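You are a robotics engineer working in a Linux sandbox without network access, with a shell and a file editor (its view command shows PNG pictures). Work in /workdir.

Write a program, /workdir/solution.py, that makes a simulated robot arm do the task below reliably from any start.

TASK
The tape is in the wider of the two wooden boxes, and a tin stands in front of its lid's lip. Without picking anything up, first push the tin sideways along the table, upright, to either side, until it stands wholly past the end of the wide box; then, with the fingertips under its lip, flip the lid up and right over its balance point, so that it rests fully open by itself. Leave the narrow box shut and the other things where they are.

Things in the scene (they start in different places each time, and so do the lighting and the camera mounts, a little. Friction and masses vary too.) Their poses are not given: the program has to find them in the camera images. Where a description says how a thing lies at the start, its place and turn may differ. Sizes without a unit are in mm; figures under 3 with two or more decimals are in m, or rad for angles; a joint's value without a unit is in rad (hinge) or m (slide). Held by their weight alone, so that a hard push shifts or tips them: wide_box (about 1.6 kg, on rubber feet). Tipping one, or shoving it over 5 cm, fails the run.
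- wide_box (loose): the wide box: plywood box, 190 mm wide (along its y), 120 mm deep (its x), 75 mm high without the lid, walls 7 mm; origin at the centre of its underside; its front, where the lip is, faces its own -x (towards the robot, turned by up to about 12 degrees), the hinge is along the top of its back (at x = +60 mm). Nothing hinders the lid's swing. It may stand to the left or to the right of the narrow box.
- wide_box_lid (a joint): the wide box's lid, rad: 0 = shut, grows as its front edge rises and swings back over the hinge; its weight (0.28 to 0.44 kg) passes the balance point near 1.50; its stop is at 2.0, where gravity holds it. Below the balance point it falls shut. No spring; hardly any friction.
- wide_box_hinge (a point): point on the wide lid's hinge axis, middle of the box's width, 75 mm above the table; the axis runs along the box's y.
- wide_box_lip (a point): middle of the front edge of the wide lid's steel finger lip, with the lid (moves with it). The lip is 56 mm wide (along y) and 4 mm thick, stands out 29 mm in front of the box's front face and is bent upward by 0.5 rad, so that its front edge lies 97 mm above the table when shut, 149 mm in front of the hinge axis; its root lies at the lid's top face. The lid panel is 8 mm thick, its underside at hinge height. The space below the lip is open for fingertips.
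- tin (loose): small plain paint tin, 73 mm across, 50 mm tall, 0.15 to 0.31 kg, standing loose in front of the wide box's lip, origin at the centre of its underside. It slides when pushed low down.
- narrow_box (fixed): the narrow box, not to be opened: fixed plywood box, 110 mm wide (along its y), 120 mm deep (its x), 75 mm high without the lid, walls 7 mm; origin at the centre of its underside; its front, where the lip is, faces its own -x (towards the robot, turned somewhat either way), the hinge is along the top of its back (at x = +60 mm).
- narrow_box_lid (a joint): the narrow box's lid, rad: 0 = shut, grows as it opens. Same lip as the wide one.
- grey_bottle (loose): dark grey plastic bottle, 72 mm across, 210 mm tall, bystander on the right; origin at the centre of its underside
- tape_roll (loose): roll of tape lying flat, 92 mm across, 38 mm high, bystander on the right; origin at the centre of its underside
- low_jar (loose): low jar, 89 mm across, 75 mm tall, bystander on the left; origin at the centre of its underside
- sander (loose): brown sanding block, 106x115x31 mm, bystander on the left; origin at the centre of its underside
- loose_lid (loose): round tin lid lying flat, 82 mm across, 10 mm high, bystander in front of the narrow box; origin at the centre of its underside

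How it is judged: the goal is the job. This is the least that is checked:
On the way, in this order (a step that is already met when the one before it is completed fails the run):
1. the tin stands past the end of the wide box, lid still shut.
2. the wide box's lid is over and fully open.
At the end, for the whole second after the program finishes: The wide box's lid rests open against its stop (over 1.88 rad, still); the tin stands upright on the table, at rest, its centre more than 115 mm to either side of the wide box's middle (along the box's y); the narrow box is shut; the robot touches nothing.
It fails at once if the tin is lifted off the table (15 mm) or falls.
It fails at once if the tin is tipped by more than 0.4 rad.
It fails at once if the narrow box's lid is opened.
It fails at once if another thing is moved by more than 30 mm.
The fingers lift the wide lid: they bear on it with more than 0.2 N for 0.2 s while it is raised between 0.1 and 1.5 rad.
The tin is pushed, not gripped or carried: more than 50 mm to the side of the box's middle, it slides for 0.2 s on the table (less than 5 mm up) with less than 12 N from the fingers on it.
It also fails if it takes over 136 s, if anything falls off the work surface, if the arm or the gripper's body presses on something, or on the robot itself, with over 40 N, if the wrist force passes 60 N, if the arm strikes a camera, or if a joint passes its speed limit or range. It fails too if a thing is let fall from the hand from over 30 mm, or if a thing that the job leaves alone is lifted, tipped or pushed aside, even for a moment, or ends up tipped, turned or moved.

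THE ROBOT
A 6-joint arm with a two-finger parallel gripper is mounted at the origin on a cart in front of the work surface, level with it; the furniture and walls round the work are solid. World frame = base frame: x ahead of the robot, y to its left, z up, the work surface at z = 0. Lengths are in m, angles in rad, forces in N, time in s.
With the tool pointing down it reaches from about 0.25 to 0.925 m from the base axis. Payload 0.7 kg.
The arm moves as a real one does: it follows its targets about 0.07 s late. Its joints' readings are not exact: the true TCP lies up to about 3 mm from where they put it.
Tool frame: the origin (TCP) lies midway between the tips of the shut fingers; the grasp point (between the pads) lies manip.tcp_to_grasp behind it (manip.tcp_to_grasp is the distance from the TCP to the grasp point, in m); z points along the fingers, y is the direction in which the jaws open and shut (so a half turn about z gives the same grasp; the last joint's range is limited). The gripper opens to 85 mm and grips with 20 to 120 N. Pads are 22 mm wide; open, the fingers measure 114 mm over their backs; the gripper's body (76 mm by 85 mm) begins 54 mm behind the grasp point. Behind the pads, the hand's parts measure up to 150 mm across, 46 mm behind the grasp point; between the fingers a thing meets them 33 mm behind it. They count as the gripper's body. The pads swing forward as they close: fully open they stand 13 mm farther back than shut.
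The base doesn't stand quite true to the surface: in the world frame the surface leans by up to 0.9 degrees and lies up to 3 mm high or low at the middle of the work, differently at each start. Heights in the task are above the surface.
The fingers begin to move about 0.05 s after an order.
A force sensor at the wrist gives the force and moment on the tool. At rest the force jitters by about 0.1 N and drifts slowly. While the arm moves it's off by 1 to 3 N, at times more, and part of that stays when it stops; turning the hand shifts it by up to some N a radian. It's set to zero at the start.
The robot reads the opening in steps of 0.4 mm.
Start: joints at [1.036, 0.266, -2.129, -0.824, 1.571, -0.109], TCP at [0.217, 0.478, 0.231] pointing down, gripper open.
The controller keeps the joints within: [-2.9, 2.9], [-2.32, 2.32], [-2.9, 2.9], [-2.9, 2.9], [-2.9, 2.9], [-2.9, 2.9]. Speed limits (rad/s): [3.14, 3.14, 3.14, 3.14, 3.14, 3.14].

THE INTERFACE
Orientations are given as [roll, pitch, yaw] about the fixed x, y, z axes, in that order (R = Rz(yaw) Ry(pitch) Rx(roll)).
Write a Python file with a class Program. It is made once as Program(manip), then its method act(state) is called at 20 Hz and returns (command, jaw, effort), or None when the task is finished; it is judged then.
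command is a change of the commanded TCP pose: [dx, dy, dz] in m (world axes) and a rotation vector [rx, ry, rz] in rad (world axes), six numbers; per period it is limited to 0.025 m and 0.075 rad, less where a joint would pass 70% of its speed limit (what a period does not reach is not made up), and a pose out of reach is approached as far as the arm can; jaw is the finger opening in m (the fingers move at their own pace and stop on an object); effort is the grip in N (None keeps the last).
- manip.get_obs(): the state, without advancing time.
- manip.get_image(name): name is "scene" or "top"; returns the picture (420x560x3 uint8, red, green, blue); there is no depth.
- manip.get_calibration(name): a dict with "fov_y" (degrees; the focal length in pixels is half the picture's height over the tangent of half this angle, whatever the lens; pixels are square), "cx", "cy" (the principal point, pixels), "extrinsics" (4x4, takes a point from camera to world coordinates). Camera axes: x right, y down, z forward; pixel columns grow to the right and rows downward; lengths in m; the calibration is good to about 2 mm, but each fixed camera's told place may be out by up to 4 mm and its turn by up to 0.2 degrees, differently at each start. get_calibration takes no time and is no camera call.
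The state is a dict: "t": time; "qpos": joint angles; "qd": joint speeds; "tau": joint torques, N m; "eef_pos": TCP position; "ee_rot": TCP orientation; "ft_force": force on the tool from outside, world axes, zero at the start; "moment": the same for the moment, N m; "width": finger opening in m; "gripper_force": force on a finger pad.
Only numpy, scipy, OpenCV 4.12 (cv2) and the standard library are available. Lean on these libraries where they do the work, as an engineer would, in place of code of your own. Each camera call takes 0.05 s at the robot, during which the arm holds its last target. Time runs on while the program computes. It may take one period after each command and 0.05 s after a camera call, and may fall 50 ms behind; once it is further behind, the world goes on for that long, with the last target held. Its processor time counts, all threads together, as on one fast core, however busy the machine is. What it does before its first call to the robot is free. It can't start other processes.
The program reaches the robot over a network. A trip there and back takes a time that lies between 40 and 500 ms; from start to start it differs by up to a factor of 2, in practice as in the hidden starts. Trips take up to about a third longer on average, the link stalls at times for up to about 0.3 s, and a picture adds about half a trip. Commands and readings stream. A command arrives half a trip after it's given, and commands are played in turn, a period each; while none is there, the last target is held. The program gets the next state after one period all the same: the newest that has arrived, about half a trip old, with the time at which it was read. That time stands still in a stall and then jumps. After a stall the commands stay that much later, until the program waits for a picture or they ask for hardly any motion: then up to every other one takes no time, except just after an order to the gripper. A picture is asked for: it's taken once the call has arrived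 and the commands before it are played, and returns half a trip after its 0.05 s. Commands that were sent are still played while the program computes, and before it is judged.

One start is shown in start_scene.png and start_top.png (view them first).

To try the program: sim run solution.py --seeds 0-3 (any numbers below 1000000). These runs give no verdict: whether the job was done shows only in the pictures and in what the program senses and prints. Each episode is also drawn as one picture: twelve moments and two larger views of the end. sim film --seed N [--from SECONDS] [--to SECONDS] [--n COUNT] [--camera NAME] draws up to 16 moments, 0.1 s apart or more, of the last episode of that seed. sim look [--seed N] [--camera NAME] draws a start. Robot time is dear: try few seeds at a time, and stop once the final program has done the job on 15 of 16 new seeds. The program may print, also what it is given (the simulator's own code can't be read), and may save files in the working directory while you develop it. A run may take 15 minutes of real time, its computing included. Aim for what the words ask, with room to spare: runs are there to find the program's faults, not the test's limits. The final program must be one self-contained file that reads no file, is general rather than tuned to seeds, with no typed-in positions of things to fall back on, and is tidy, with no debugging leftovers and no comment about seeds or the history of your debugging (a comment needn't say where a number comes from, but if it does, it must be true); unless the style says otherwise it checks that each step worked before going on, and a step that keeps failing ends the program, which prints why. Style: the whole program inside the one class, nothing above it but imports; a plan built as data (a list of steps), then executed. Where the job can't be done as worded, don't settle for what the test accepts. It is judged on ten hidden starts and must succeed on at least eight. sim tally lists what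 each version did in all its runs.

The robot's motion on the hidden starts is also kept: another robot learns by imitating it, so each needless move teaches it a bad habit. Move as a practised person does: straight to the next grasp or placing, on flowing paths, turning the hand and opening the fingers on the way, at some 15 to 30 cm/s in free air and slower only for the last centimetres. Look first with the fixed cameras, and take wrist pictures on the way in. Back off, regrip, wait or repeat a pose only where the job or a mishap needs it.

View /workdir/start_scene.png

View /workdir/start_top.png

```bash
cd /workdir; ls -la; sim --help; sim run --help; sim look --help; sim film --help; nproc; python3 -V
```

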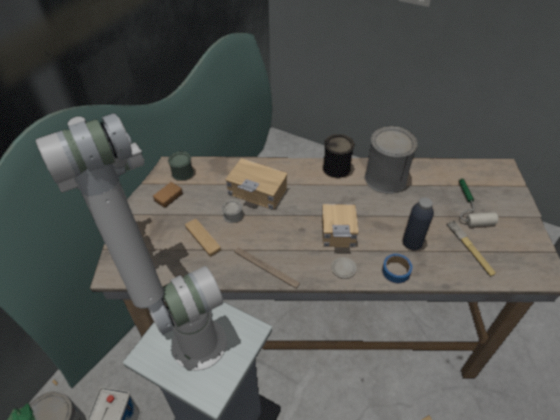

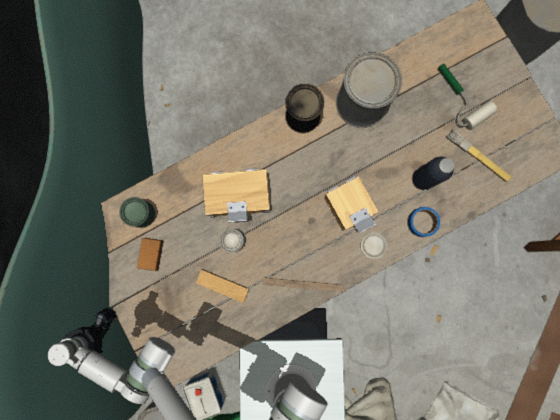

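```text
total 712
drwxr-xr-x  3 agent agent   4096 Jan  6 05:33 .
drwxr-xr-x 23 root  root    4096 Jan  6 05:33 ..
drwxr-xr-x  2 agent agent   4096 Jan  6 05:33 pics
-rw-r--r--  1 agent agent 308889 Jan  1  1970 start_scene.png
-rw-r--r--  1 agent agent 405384 Jan  1  1970 start_top.png
usage: sim [-h] {run,look,film,tally} ...

positional arguments:
  {run,look,film,tally}

options:
  -h, --help            show this help message and exit
usage: sim run [-h] [--seeds SEEDS] [--film] program

positional arguments:
  program

options:
  -h, --help     show this help message and exit
  --seeds SEEDS
  --film
usage: sim look [-h] [--seed SEED] [--camera CAMERA]

options:
  -h, --help       show this help message and exit
  --seed SEED
  --camera CAMERA
usage: sim film [-h] [--seed SEED] [--from START] [--to STOP] [--n N]
                [--camera CAMERA]

options:
  -h, --help       show this help message and exit
  --seed SEED
  --from START
  --to STOP
  --n N
  --camera CAMERA
4
Python 3.13.15
```

```bash
cd /workdir; for s in 0 1 2; do sim look --seed $s; done; sim look --seed 0 --camera top; ls -la pics; python3 -c "import cv2,scipy,numpy;print(cv2.__version__,scipy.__version__,numpy.__version__)"; pip list 2>/dev/null
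```

```text
picture: /workdir/pics/look_1.png
picture: /workdir/pics/look_2.png
picture: /workdir/pics/look_3.png
picture: /workdir/pics/look_4.png
total 1292
drwxr-xr-x 2 agent agent   4096 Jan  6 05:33 .
drwxr-xr-x 3 agent agent   4096 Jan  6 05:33 ..
-rw-r--r-- 1 agent agent 297807 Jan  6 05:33 look_1.png
-rw-r--r-- 1 agent agent 300226 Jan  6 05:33 look_2.png
-rw-r--r-- 1 agent agent 309735 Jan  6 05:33 look_3.png
-rw-r--r-- 1 agent agent 399390 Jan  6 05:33 look_4.png
4.12.0 1.16.1 2.3.5
```

```bash
cd /workdir; mkdir -p dev data; cat > dev/grab.py <<'E'
import numpy as np, cv2, pickle, time, os
class Program:
    def __init__(s, m):
        s.m=m
    def act(s, st):
        m=s.m
        d={'st':st,'ttg':m.tcp_to_grasp}
        for n in ('top','scene'):
            d[n]=m.get_image(n); d[n+'_cal']=m.get_calibration(n)
        d['top2']=m.get_image('top')
        k=len(os.listdir('/workdir/data'))
        pickle.dump(d,open('/workdir/data/g%02d_%d.pkl'%(k,os.getpid()),'wb'))
        print(k,os.getpid(),st,d['top_cal'],d['scene_cal'],m.tcp_to_grasp,m.get_obs()['t'],[a for a in dir(m) if a[0]!='_'])
        return None
E
sim run dev/grab.py --seeds 0; ls data pics
```

```bash
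cd /workdir; python3 -c "
import cv2,numpy as np
a=[cv2.imread(f'pics/look_{i}.png') for i in range(1,5)]
print([x.shape for x in a])
cv2.imwrite('dev/m.png',np.vstack([np.hstack(a[:2]),np.hstack(a[2:])]))"
```

View /workdir/dev/m.png

```text
seed 0: ran (3.25 s)
  peaks (forces smoothed over 0.04 s; joint_speed as a share of its limit): {'wrist_N': 0.02, 'joint_speed': 0.0}
  printed:
    0 919 {'t': 0.0, 'qpos': array([ 1.0358983 ,  0.26620869, -2.12905967, -0.82313681,  1.57080357,
           -0.10910787]), 'qd': array([ 6.93879449e-04, -4.04749249e-04, -1.38145550e-03,  1.00033379e-03,
           -8.92451174e-04, -1.12879563e-05]), 'tau': array([-4.71710977e-02, -2.17282484e+01,  9.08068878e+00, -2.50593248e+00,
           -8.50892599e-03,  1.48104928e-03]), 'eef_pos': array([0.21668954, 0.4778469 , 0.23079256]), 'ee_rot': array([-3.14144006e+00,  1.32649011e-03,  1.14500627e+00]), 'ft_force': array([0., 0., 0.]), 'moment': array([-4.07764706e-05, -5.73737968e-04,  3.47060064e-04]), 'gripper_force': 0.0, 'width': 0.08530499999999999} {'fov_y': 50.510520051642686, 'cx': 279.8034751249811, 'cy': 217.24142986650924, 'extrinsics': array([[ 0.00407411, -0.99305981,  0.11753987,  0.3939177 ],
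           [-0.99997216, -0.00331103,  0.00668658,  0.02372105],
           [-0.00625099, -0.11756384, -0.99304565,  1.39293315],
           [ 0.        ,  0.        ,  0.        ,  1.        ]])} {'fov_y': 48.095377698097195, 'cx': 283.693625559185, 'cy': 201.6574117397126, 'extrinsics': array([[ 0.46156104, -0.65777097,  0.59523001, -0.43029015],
           [-0.88660151, -0.31936101,  0.33458379, -0.5319253 ],
           [-0.02998625, -0.68216266, -0.73058533,  1.25212699],
           [ 0.        ,  0.        ,  0.        ,  1.        ]])} 0.0187 1.6917 ['Unreachable', 'get_calibration', 'get_image', 'get_obs', 'tcp_to_grasp']
1 run
data:
g00_919.pkl

pics:
look_1.png
look_2.png
look_3.png
look_4.png
```

```text
[(420, 560, 3), (420, 560, 3), (420, 560, 3), (420, 560, 3)]
```

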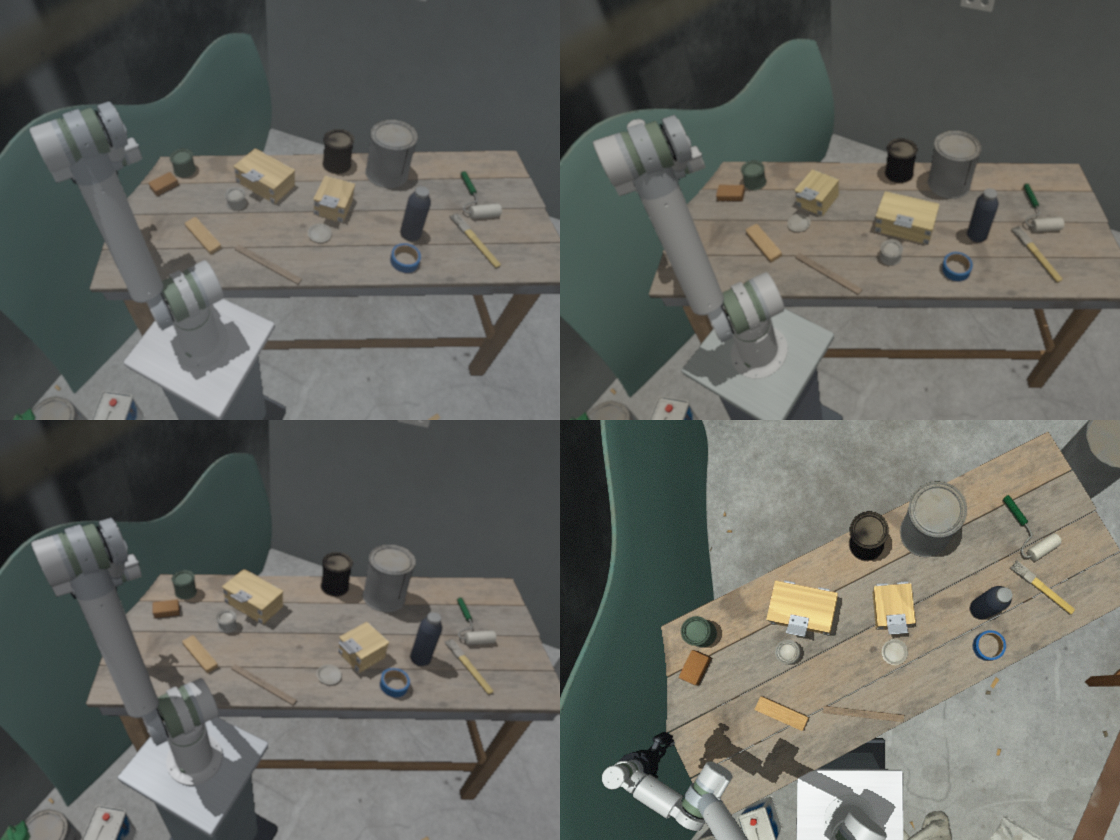

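```bash
cd /workdir; sed -i 's/        print(k,os.*/        print(k,os.getpid(),m.get_obs()["t"])/' dev/grab.py; for s in 1 2 3 4 5 6 7 8 9; do sim run dev/grab.py --seeds $s | grep -v peaks; done; ls data pics
```

```text
seed 1: ran (3.46 s)
  printed:
    1 969 1.8167
1 run
seed 2: ran (3.25 s)
  printed:
    2 982 1.7417
1 run
seed 3: ran (3.07 s)
  printed:
    3 995 1.6
1 run
seed 4: ran (4.03 s)
  printed:
    4 1008 2.4833
1 run
seed 5: ran (3.92 s)
  printed:
    5 1021 2.2667
1 run
seed 6: ran (3.09 s)
  printed:
    6 1034 1.6083
1 run
seed 7: ran (4.13 s)
  printed:
    7 1047 2.5583
1 run
seed 8: ran (4.24 s)
  printed:
    8 1060 2.675
1 run
seed 9: ran (3.6 s)
  printed:
    9 1073 2.05
1 run
data:
g00_919.pkl
g01_969.pkl
g02_982.pkl
g03_995.pkl
g04_1008.pkl
g05_1021.pkl
g06_1034.pkl
g07_1047.pkl
g08_1060.pkl
g09_1073.pkl

pics:
look_1.png
look_2.png
look_3.png
look_4.png
```

```bash
cd /workdir; cat > dev/ortho.py <<'E'
import pickle,glob,cv2,numpy as np
def proj(c,P):
    T=np.linalg.inv(c['extrinsics']);Q=P@T[:3,:3].T+T[:3,3]
    f=210/np.tan(np.radians(c['fov_y'])/2)
    return np.stack([c['cx']+f*Q[...,0]/Q[...,2],c['cy']+f*Q[...,1]/Q[...,2]],-1)
def ortho(im,c,z,res=.0015):
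    X,Y=np.meshgrid(np.arange(.85,.25,-res),np.arange(.55,-.5,-res),indexing='ij')
    uv=proj(c,np.stack([X,Y,X*0+z],-1)).astype('f4')
    return cv2.remap(im,uv[...,0],uv[...,1],cv2.INTER_CUBIC)
D=[pickle.load(open(f,'rb')) for f in sorted(glob.glob('data/g*'))]
if __name__=='__main__':
    o=[ortho(d['top'],d['top_cal'],.05)[...,::-1] for d in D]
    cv2.imwrite('dev/m.png',np.vstack([np.hstack(o[i:i+2]) for i in range(0,10,2)]))
    d=D[0]
    a=cv2.resize(d['top'][140:260,190:370],None,fx=7,fy=7,interpolation=cv2.INTER_CUBIC)
    b=cv2.resize(d['scene'][135:255,200:380],None,fx=7,fy=7,interpolation=cv2.INTER_CUBIC)
    cv2.imwrite('dev/z.png',np.vstack([a,b])[...,::-1])
    for d in D: print(d['top_cal']['fov_y'],d['top_cal']['extrinsics'][:3,3],d['scene_cal']['fov_y'],d['scene_cal']['extrinsics'][:3,3],(d['top'].astype(int)-d['top2']).std())
E
python3 dev/ortho.py
```

View /workdir/dev/m.png

View /workdir/dev/z.png

```text
50.510520051642686 [0.3939177  0.02372105 1.39293315] 48.095377698097195 [-0.43029015 -0.5319253   1.25212699] 3.401341094274274
50.510520051642686 [0.41304531 0.02504471 1.38875457] 48.095377698097195 [-0.39960343 -0.50261474  1.27037237] 3.446385383053367
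50.510520051642686 [0.37659399 0.00262745 1.41276357] 48.095377698097195 [-0.43796881 -0.53647689  1.25544485] 3.4760811841828407
50.510520051642686 [0.37485777 0.01071    1.40453021] 48.095377698097195 [-0.44448173 -0.5175773   1.24925362] 3.431169396196063
50.510520051642686 [0.40980238 0.02607059 1.38884956] 48.095377698097195 [-0.40770873 -0.49732556  1.29091748] 3.48048838636968
50.510520051642686 [0.37177275 0.00472706 1.41325392] 48.095377698097195 [-0.42432293 -0.5111973   1.24852337] 3.5270806053878814
50.510520051642686 [3.95177549e-01 3.23795231e-05 1.41757123e+00] 48.095377698097195 [-0.39961762 -0.49861813  1.2905314 ] 3.634128617504268
50.510520051642686 [0.38790264 0.01703255 1.38390055] 48.095377698097195 [-0.45276804 -0.53161295  1.23983569] 3.6140414194749515
50.510520051642686 [0.37762312 0.03210836 1.40460907] 48.095377698097195 [-0.43996364 -0.50159441  1.28076343] 3.462728349278455
50.510520051642686 [0.38193666 0.02459866 1.41097829] 48.095377698097195 [-0.42014141 -0.48361014  1.26694537] 3.4871794235774507
```

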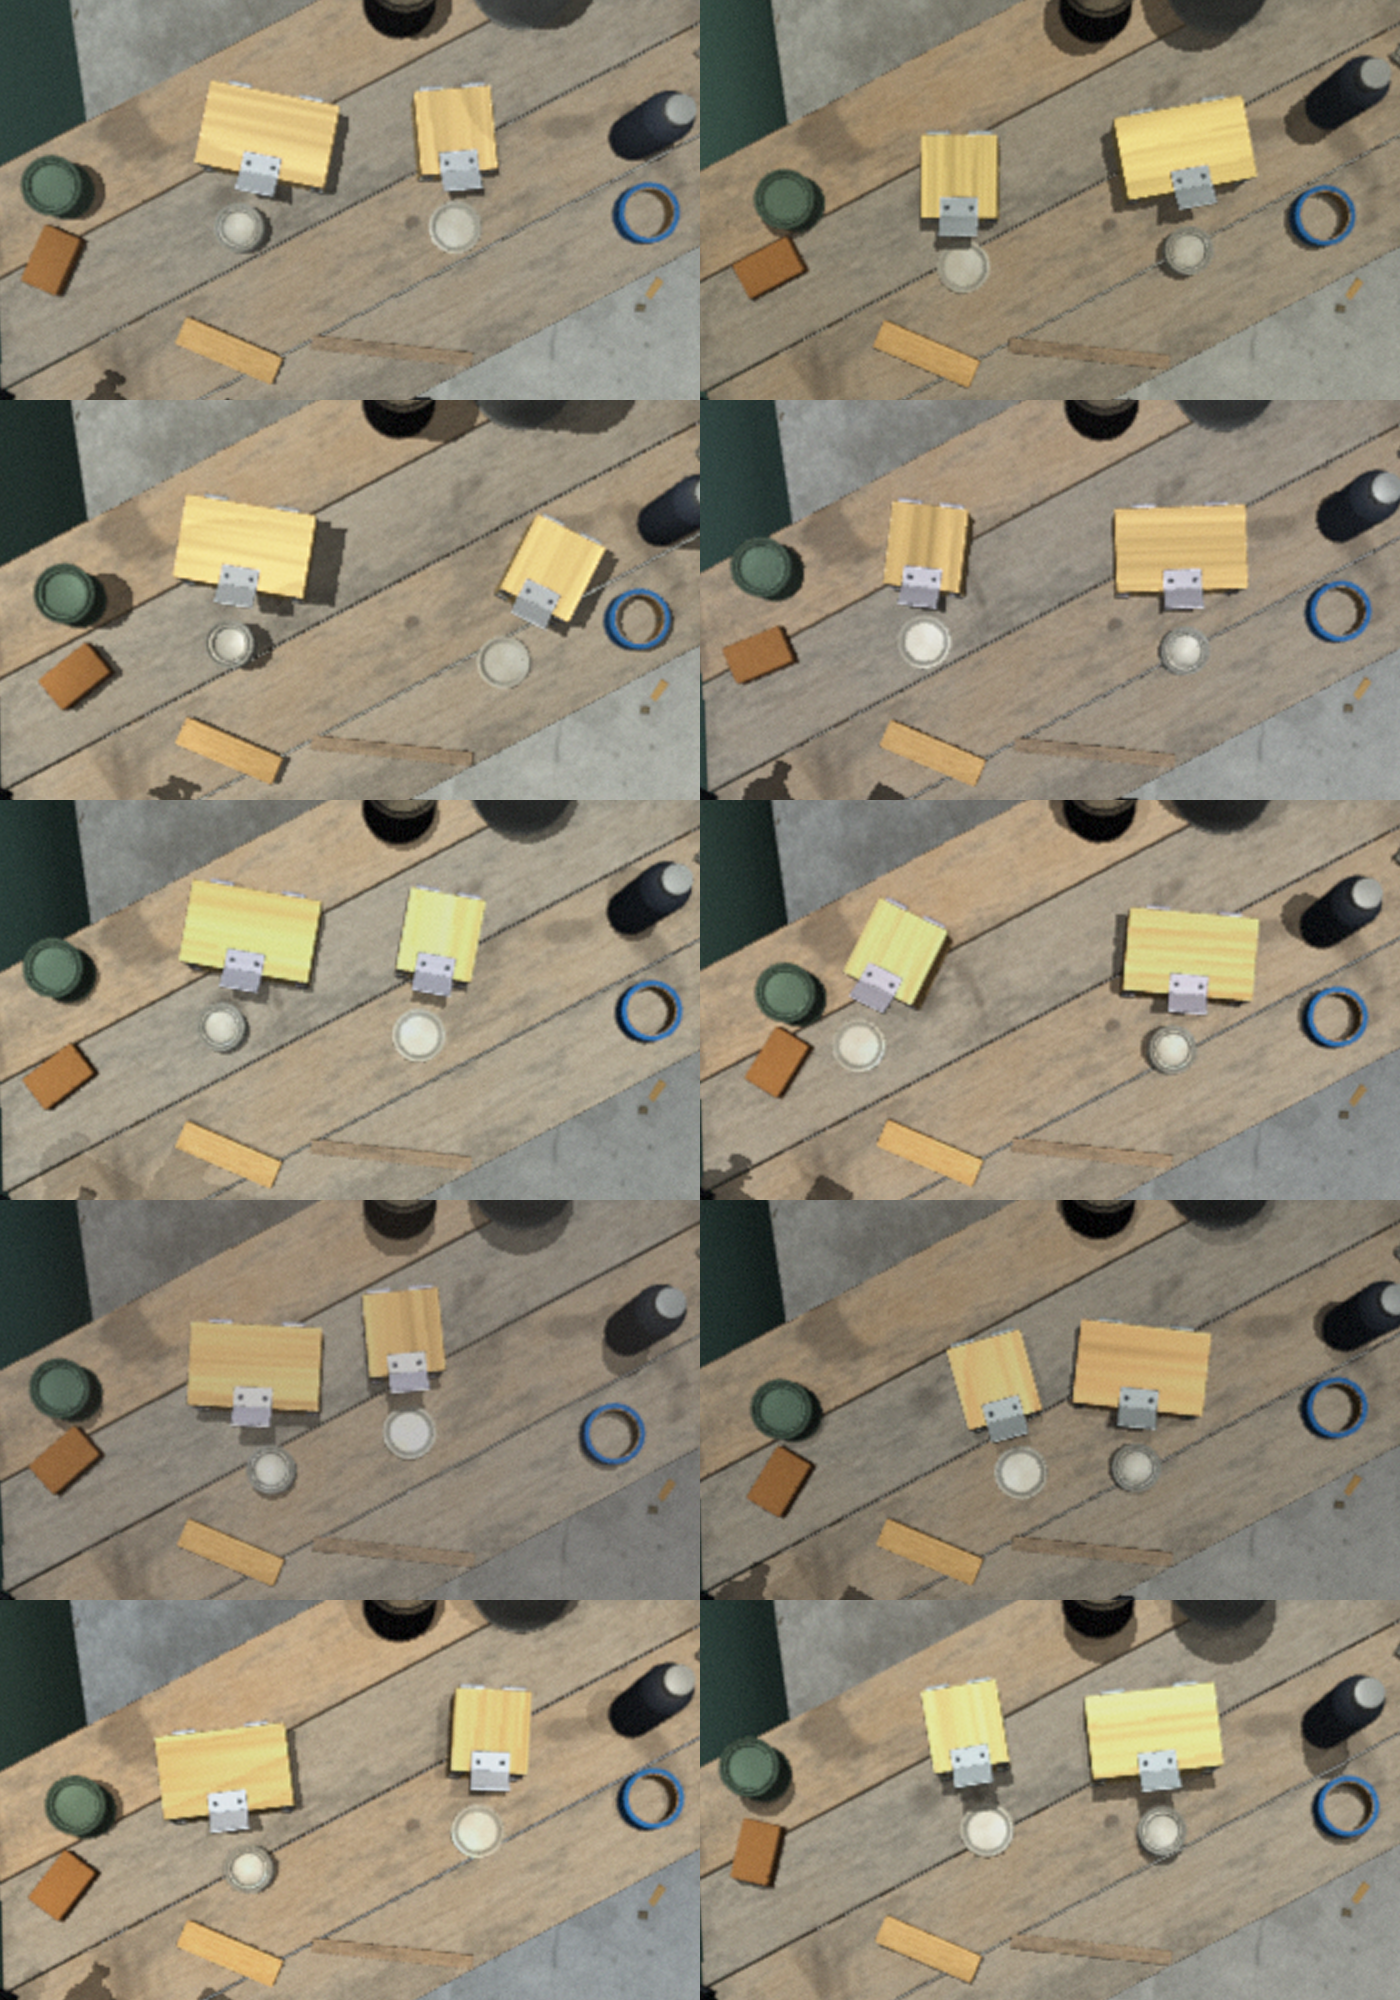

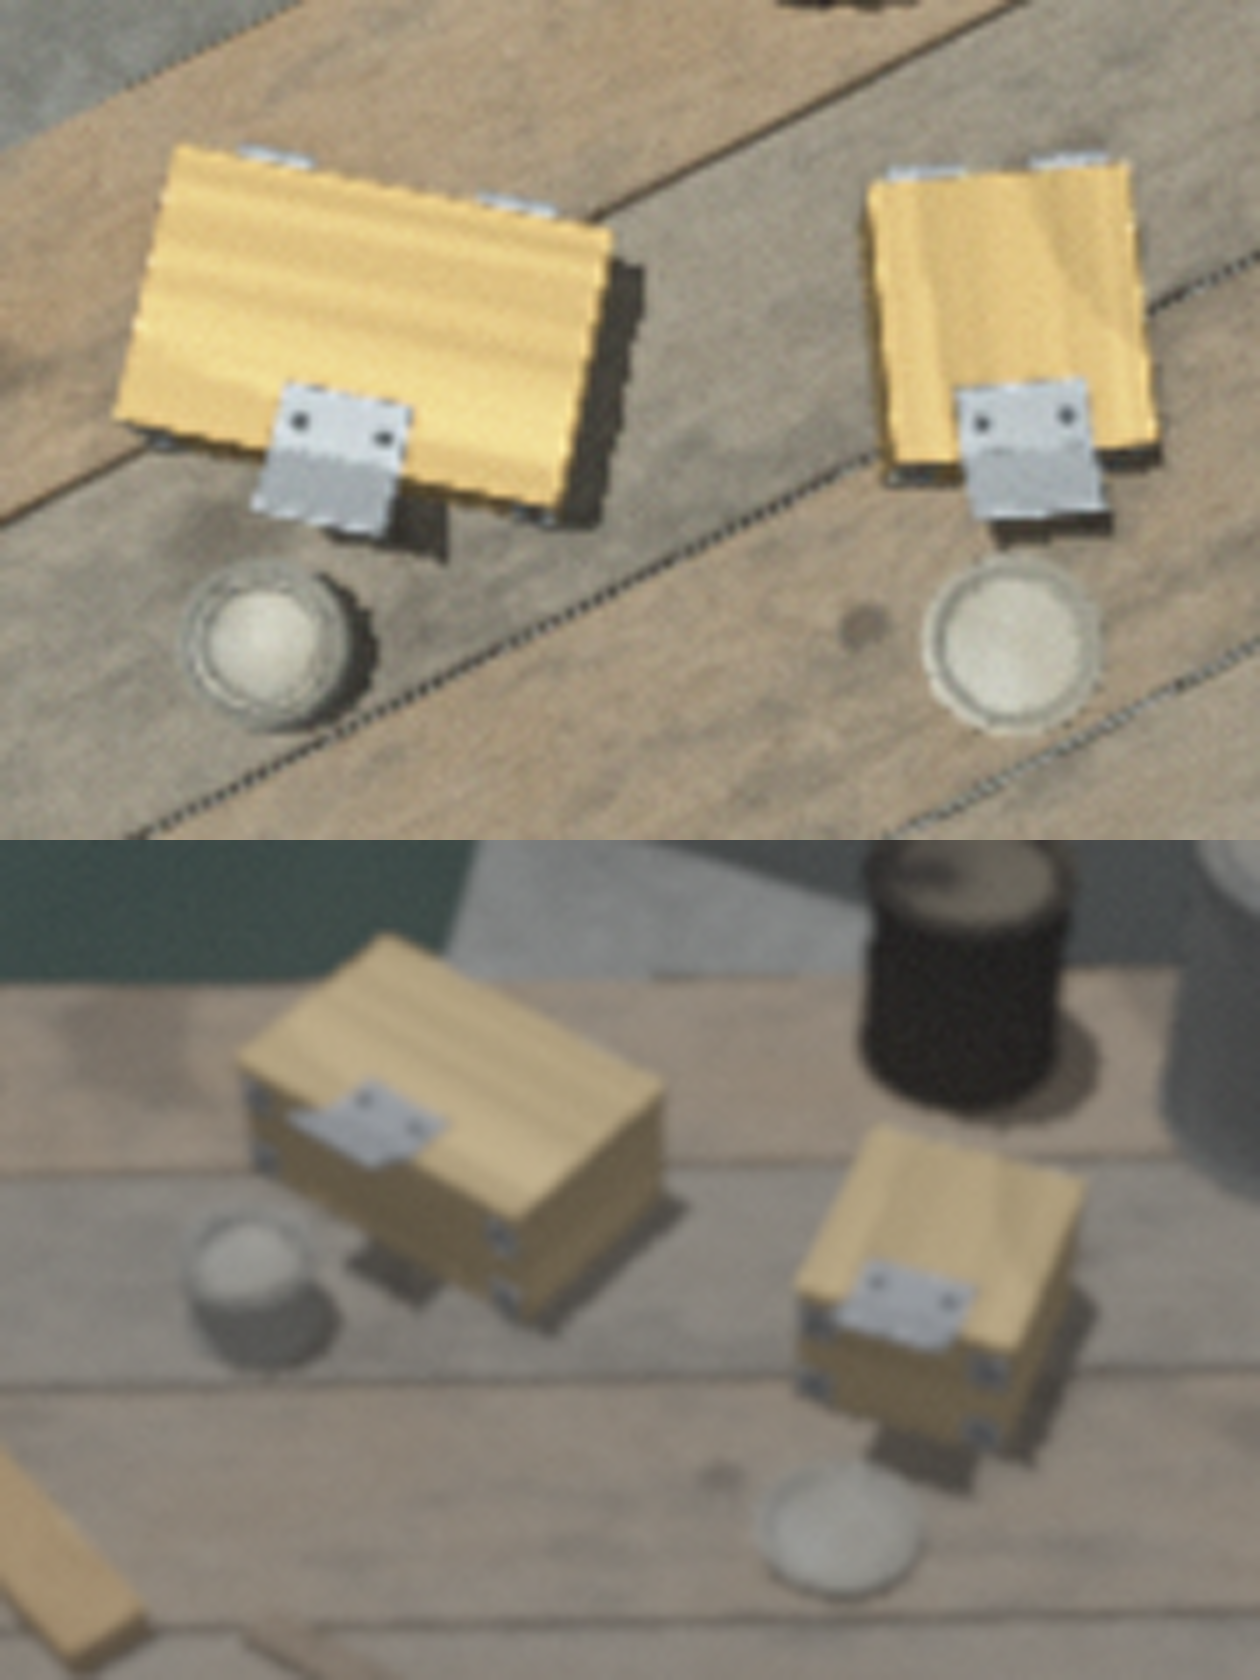

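```bash
cd /workdir; mkdir -p looks; for s in $(seq 100 159); do f=$(sim look --seed $s --camera top | awk '{print $2}'); mv $f looks/t$s.png; done; ls looks | wc -l
```

```bash
cd /workdir; cat > dev/kin.py <<'E'
import numpy as np, pickle
from scipy.spatial.transform import Rotation as R, Slerp
def ori(az,tilt):
    return R.from_euler('z',az)*R.from_euler('y',-tilt)*R.from_euler('x',np.pi)
class Program:
    def __init__(s,m): s.m=m; s.log=[]; s.g=None; s.im=[]
    def run(s,st):
        p=st['eef_pos'].copy(); r=R.from_euler('xyz',st['ee_rot'])
        for P,Q,T in [([.47,.15,.22],ori(1.1,.5),2),([.5,.1,.2],ori(0,.87),2),([.47,-.15,.22],ori(-1.1,.5),2.5),([.52,-.17,.2],ori(0,.87),2)]:
            n=int(T*20); dp=np.array(P)-p; dr=(Q*r.inv()).as_rotvec()
            u=np.linspace(0,1,n+1); w=np.diff(3*u*u-2*u**3)
            for k in w: yield np.r_[dp*k,dr*k],.05,None
            p=np.array(P); r=Q
            s.im.append((s.m.get_image('scene'),s.m.get_image('top')))
            yield np.zeros(6),.05,None
            print(P,Q.as_euler('xyz').round(3),s.st['eef_pos'].round(4),s.st['ee_rot'].round(3),s.st['qpos'].round(2),s.st['ft_force'].round(1),s.st['width'])
        pickle.dump((s.log,s.im,s.m.get_calibration('scene'),s.m.get_calibration('top')),open('/workdir/dev/kin.pkl','wb'))
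    def act(s,st):
        s.st=st; s.log.append(st)
        if s.g is None: s.g=s.run(st)
        return next(s.g,None)
E
sim run dev/kin.py --seeds 0
python3 -c "
import pickle,cv2,numpy as np
l,im,_,_=pickle.load(open('dev/kin.pkl','rb'))
cv2.imwrite('dev/m.png',np.vstack([np.hstack(i) for i in im])[...,::-1])"
```

View /workdir/dev/m.png

```text
60
```

```text
seed 0: ran (15.53 s)
  peaks (forces smoothed over 0.04 s; joint_speed as a share of its limit): {'wrist_N': 1.25, 'joint_speed': 0.4}
  printed:
    [0.47, 0.15, 0.22] [ 3.142 -0.5    1.1  ] [0.4702 0.1502 0.2205] [ 3.141 -0.501  1.1  ] [ 0.    0.32 -2.48 -1.47  2.01 -1.04] [-0.2 -0.   1.2] 0.050094
    [0.5, 0.1, 0.2] [ 3.142 -0.87   0.   ] [0.5001 0.1003 0.2003] [ 3.141 -0.871  0.   ] [ 0.13  0.93 -2.61 -2.84  1.47  0.08] [ 1.6 -2.   2.3] 0.050094
    [0.47, -0.15, 0.22] [ 3.142 -0.5   -1.1  ] [ 0.4701 -0.1499  0.2209] [-3.141 -0.502 -1.101] [-0.27  0.38 -2.48 -1.65  1.21  0.77] [ 1.2 -5.2  1.5] 0.050094
    [0.52, -0.17, 0.2] [ 3.142 -0.87   0.   ] [ 0.5202 -0.1696  0.2004] [ 3.142 -0.871  0.   ] [-0.59  0.86 -2.51 -2.58  2.01 -0.41] [ 1.4 -2.3  2.5] 0.050094
seed 0 drawn, picture: /workdir/pics/film_11_0.png
1 run
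```

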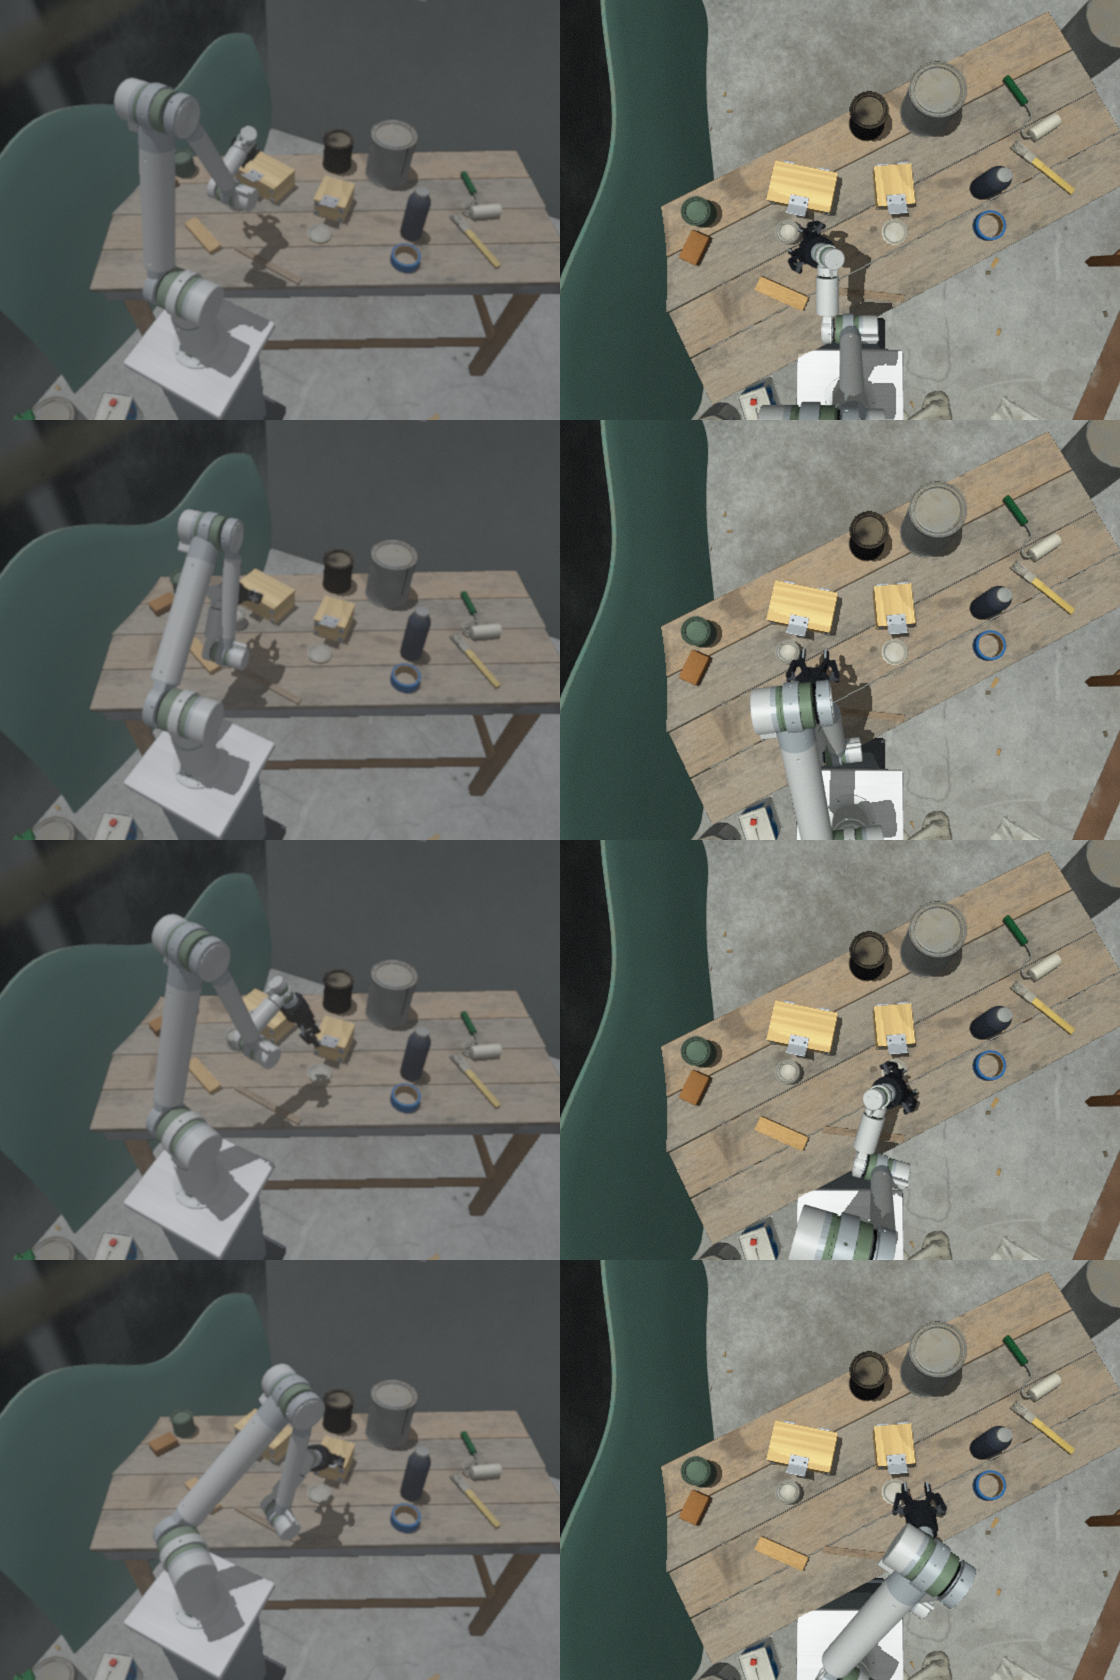

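```bash
cd /workdir; cat > dev/fk.py <<'E'
import numpy as np,pickle
from scipy.spatial.transform import Rotation as R
from scipy.optimize import least_squares
def fk(q,p):
    h,a2,a3,d4,d5,d6=p
    Z=lambda a:R.from_euler('z',a).as_matrix();Y=lambda a:R.from_euler('y',a).as_matrix()
    R1=Z(q[0]);R2=R1@Y(q[1]);R3=R2@Y(-q[2]);R4=R3@Y(q[3])
    s=np.array([0,0,h]);e=s+R2[:,2]*a2;w1=e+R3[:,2]*a3;w1b=w1+R1[:,1]*d4;w2=w1b+R4[:,2]*d5
    R5=R4@Z(q[4]-np.pi/2); t=w2+R5[:,0]*d6
    return t,R5,(e,w1,w1b,w2)
if __name__=='__main__':
    l=pickle.load(open('dev/kin.pkl','rb'))[0]
    for st in l[::40]:
        print(fk(st['qpos'],np.ones(6))[1][:,0].round(3),R.from_euler('xyz',st['ee_rot']).as_matrix()[:,2].round(3))
    r=least_squares(lambda p:np.concatenate([fk(s['qpos'],p)[0]-s['eef_pos'] for s in l[::3]]),np.ones(6)*.3)
    print(r.x,np.abs(r.fun).max())
E
python3 dev/fk.py
```

```text
[-0.001 -0.001 -1.   ] [-0.001 -0.001 -1.   ]
[ 0.184  0.357 -0.916] [ 0.184  0.357 -0.916]
[ 0.691  0.154 -0.706] [ 0.691  0.154 -0.706]
[ 0.501 -0.334 -0.798] [ 0.501 -0.334 -0.798]
[ 0.498 -0.344 -0.796] [ 0.498 -0.344 -0.796]
[0.25478 0.46068 0.34379 0.05716 0.16724 0.21581] 4.886949733773349e-10
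```

```bash
cd /workdir; cat > dev/ik.py <<'E'
import sys;sys.path.insert(0,'dev')
from fk import *
P=[0.25478,0.46068,0.34379,0.05716,0.16724,0.21581]
def ori(az,tilt): return R.from_euler('z',az)*R.from_euler('y',-tilt)*R.from_euler('x',np.pi)
def ik(p,r,q0=[0,.5,-2.4,-1.8,1.57]):
    z=r.as_matrix()[:,2]
    def f(q):
        t,R5,_=fk(q,P);return np.r_[t-p,R5[:,0]-z]
    q=least_squares(f,q0).x
    return q,fk(q,P)[2]
if __name__=='__main__':
  for p,az in [([.46,.2,.07],0),([.46,.2,.07],-.2),([.46,.1,.07],.2),([.46,-.1,.07],-.2),([.46,-.2,.07],.2),([.5,.1,.07],0),([.66,.15,.22],0)]:
    for t in (35,40,45,50):
        q,j=ik(np.array(p),ori(az,np.radians(t)));print(p,az,t,q.round(2),j[1].round(3),np.hypot(*j[1][:2]).round(3))
  for p,az in [([.44,.1,.02],1.1),([.44,.35,.02],1.1),([.44,0,.02],-1.1),([.44,-.35,.02],-1.1),([.44,0,.02],1.1),([.44,.25,.02],-1.1)]:
        q,j=ik(np.array(p),ori(az,.5));print(p,az,q.round(2),j[1].round(3),j[3].round(3))
E
python3 dev/ik.py
```

```text
[0.46, 0.2, 0.07] 0 35 [ 0.39  1.12 -2.53 -2.66  1.35] [0.228 0.094 0.156] 0.247
[0.46, 0.2, 0.07] 0 40 [ 0.41  1.2  -2.52 -2.81  1.31] [0.222 0.095 0.133] 0.242
[0.46, 0.2, 0.07] 0 45 [ 0.42  1.28 -2.49 -2.94  1.28] [0.218 0.097 0.11 ] 0.239
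[0.46, 0.2, 0.07] 0 50 [ 0.44  1.35 -2.46 -3.06  1.24] [0.216 0.1   0.086] 0.238
[0.46, 0.2, 0.07] -0.2 35 [ 0.44  1.07 -2.52 -2.53  1.22] [0.232 0.11  0.165] 0.256
[0.46, 0.2, 0.07] -0.2 40 [ 0.47  1.15 -2.5  -2.66  1.16] [0.225 0.114 0.143] 0.252
[0.46, 0.2, 0.07] -0.2 45 [ 0.49  1.22 -2.48 -2.79  1.1 ] [0.22  0.118 0.12 ] 0.25
[0.46, 0.2, 0.07] -0.2 50 [ 0.51  1.29 -2.45 -2.9   1.05] [0.218 0.122 0.097] 0.25
[0.46, 0.1, 0.07] 0.2 35 [ 0.05  1.23 -2.64 -2.91  1.65] [0.204 0.011 0.152] 0.205
[0.46, 0.1, 0.07] 0.2 40 [ 0.05  1.33 -2.62 -3.07  1.67] [0.198 0.009 0.129] 0.198
[0.46, 0.1, 0.07] 0.2 45 [ 0.04  1.41 -2.59 -3.21  1.68] [0.194 0.008 0.105] 0.194
[0.46, 0.1, 0.07] 0.2 50 [ 0.03  1.48 -2.55 -3.33  1.7 ] [0.192 0.006 0.081] 0.192
[0.46, -0.1, 0.07] -0.2 35 [-0.38  1.23 -2.64 -2.91  1.68] [ 0.19  -0.077  0.152] 0.204
[0.46, -0.1, 0.07] -0.2 40 [-0.39  1.33 -2.62 -3.07  1.69] [ 0.183 -0.076  0.129] 0.198
[0.46, -0.1, 0.07] -0.2 45 [-0.4   1.41 -2.6  -3.21  1.71] [ 0.178 -0.076  0.106] 0.194
[0.46, -0.1, 0.07] -0.2 50 [-0.41  1.48 -2.56 -3.32  1.73] [ 0.175 -0.076  0.082] 0.191
[0.46, -0.2, 0.07] 0.2 35 [-0.73  1.03 -2.55 -2.41  2.05] [ 0.185 -0.165  0.182] 0.248
[0.46, -0.2, 0.07] 0.2 40 [-0.76  1.11 -2.55 -2.54  2.12] [ 0.175 -0.166  0.163] 0.241
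[0.46, -0.2, 0.07] 0.2 45 [-0.79  1.19 -2.55 -2.66  2.2 ] [ 0.167 -0.167  0.142] 0.236
[0.46, -0.2, 0.07] 0.2 50 [-0.82  1.26 -2.52 -2.78  2.28] [ 0.159 -0.169  0.12 ] 0.232
[0.5, 0.1, 0.07] 0 35 [ 0.11  1.13 -2.52 -2.69  1.51] [0.246 0.028 0.151] 0.248
[0.5, 0.1, 0.07] 0 40 [ 0.12  1.22 -2.51 -2.85  1.5 ] [0.24  0.028 0.128] 0.242
[0.5, 0.1, 0.07] 0 45 [ 0.12  1.29 -2.49 -2.99  1.48] [0.237 0.029 0.105] 0.238
[0.5, 0.1, 0.07] 0 50 [ 0.13  1.36 -2.45 -3.11  1.47] [0.235 0.03  0.081] 0.237
[0.66, 0.15, 0.22] 0 35 [ 0.17  0.66 -2.08 -1.78  1.47] [0.41  0.07  0.302] 0.416
[0.66, 0.15, 0.22] 0 40 [ 0.17  0.71 -2.11 -1.93  1.46] [0.404 0.071 0.279] 0.41
[0.66, 0.15, 0.22] 0 45 [ 0.18  0.76 -2.12 -2.09  1.44] [0.4   0.073 0.255] 0.407
[0.66, 0.15, 0.22] 0 50 [ 0.18  0.82 -2.12 -2.24  1.43] [0.398 0.074 0.232] 0.405
[0.44, 0.1, 0.02] 1.1 [-0.13  1.08 -2.62 -2.31  2.04] [ 0.223 -0.028  0.179] [0.393 0.008 0.209]
[0.44, 0.35, 0.02] 1.1 [ 0.46  1.08 -2.34 -2.25  1.86] [0.281 0.139 0.142] [0.393 0.258 0.209]
[0.44, 0, 0.02] -1.1 [ 0.09  1.07 -2.58 -2.28  1.11] [0.235 0.021 0.176] [0.393 0.092 0.209]
[0.44, -0.35, 0.02] -1.1 [-0.7   1.1  -2.32 -2.31  1.38] [ 0.242 -0.205  0.134] [ 0.393 -0.258  0.209]
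[0.44, 0, 0.02] 1.1 [-0.37  0.99 -2.61 -2.08  2.07] [ 0.217 -0.085  0.2  ] [ 0.393 -0.092  0.209]
[0.44, 0.25, 0.02] -1.1 [ 0.61  0.83 -2.28 -1.47  1.08] [0.289 0.2   0.222] [0.393 0.342 0.209]
```

```bash
cd /workdir; cat > dev/mkset.py <<'E'
import sys;sys.path.insert(0,'dev')
from ortho import *
from scipy.spatial.transform import Rotation as R
# approximate calibration of the still pictures from the table's texture
d=D[0];c=d['top_cal'];f=210/np.tan(np.radians(c['fov_y'])/2);K=np.array([[f,0,c['cx']],[0,f,c['cy']],[0,0,1]])
S=cv2.SIFT_create(contrastThreshold=.01)
def kp(im): return S.detectAndCompute(cv2.cvtColor(im,cv2.COLOR_RGB2GRAY),None)
k0,d0=kp(d['top']);out=[]
poly=np.array([[103,207],[488,12],[560,130],[560,170],[135,375]],'f4')
for fn in sorted(glob.glob('looks/t*')):
    im=cv2.imread(fn)[...,::-1].copy();k,dd=kp(im)
    m=[a for a,b in cv2.BFMatcher().knnMatch(d0,dd,2) if a.distance<.8*b.distance and cv2.pointPolygonTest(poly,k0[a.queryIdx].pt,False)>0]
    u=np.array([k0[a.queryIdx].pt for a in m]);v=np.array([k[a.trainIdx].pt for a in m])
    ray=np.c_[u,np.ones(len(u))]@np.linalg.inv(K).T@c['extrinsics'][:3,:3].T;o=c['extrinsics'][:3,3]
    P=o-ray*(o[2]/ray[:,2:])
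    ok,rv,tv,inl=cv2.solvePnPRansac(P,v,K,None,reprojectionError=1.5,iterationsCount=2000)
    T=np.eye(4);T[:3,:3]=cv2.Rodrigues(rv)[0];T[:3,3]=tv[:,0]
    out.append({'top':im,'top_cal':dict(c,extrinsics=np.linalg.inv(T)),'name':fn});print(len(inl),np.linalg.inv(T)[:3,3].round(2),end='; ')
pickle.dump(out,open('dev/looks.pkl','wb'))
o=[ortho(d['top'],d['top_cal'],.05,.003)[...,::-1] for d in out]
cv2.imwrite('dev/m.png',np.vstack([np.hstack(o[i:i+6]) for i in range(0,60,6)]))
E
python3 dev/mkset.py
```

View /workdir/dev/m.png

```text
92 [0.33 0.02 1.4 ]; 153 [0.38 0.02 1.42]; 71 [0.43 0.02 1.42]; 164 [ 0.38 -0.01  1.41]; 199 [ 0.38 -0.01  1.39]; 179 [0.39 0.02 1.41]; 21 [ 0.38 -0.03  1.4 ]; 48 [ 0.4  -0.03  1.42]; 145 [0.38 0.02 1.4 ]; 151 [0.39 0.01 1.39]; 35 [ 0.42 -0.01  1.4 ]; 20 [0.58 0.06 1.44]; 101 [0.39 0.01 1.41]; 143 [0.39 0.01 1.43]; 105 [0.4  0.01 1.41]; 68 [ 0.38 -0.01  1.4 ]; 179 [ 0.39 -0.    1.39]; 54 [ 0.4  -0.04  1.43]; 176 [0.4  0.   1.42]; 158 [0.37 0.   1.41]; 172 [0.4  0.01 1.41]; 57 [0.37 0.03 1.42]; 195 [0.37 0.02 1.39]; 30 [0.4  0.   1.42]; 195 [ 0.39 -0.01  1.41]; 190 [ 0.4  -0.01  1.41]; 128 [0.4  0.01 1.4 ]; 132 [0.42 0.   1.4 ]; 79 [0.41 0.03 1.4 ]; 53 [0.44 0.03 1.4 ]; 143 [0.37 0.02 1.41]; 141 [0.37 0.01 1.42]; 28 [ 0.41 -0.01  1.42]; 31 [0.46 0.02 1.44]; 112 [ 0.4  -0.01  1.39]; 126 [0.38 0.01 1.42]; 136 [ 0.4  -0.01  1.43]; 113 [ 0.38 -0.01  1.41]; 88 [0.42 0.01 1.42]; 72 [ 0.38 -0.03  1.4 ]; 36 [ 0.46 -0.01  1.41]; 17 [ 0.41 -0.01  1.41]; 135 [ 0.37 -0.01  1.39]; 186 [ 0.41 -0.    1.43]; 190 [0.4  0.01 1.41]; 143 [0.38 0.02 1.41]; 45 [0.41 0.01 1.44]; 140 [0.39 0.03 1.39]; 98 [ 0.38 -0.02  1.42]; 103 [ 0.4  -0.02  1.41]; 143 [ 0.38 -0.02  1.41]; 9 [0.35 0.   1.39]; 111 [0.39 0.01 1.39]; 92 [ 0.37 -0.01  1.41]; 20 [ 0.65 -0.03  1.4 ]; 133 [ 0.4  -0.01  1.4 ]; 28 [0.41 0.02 1.42]; 107 [0.36 0.02 1.4 ]; 108 [ 0.4  -0.01  1.42]; 168 [ 0.38 -0.01  1.42];
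```

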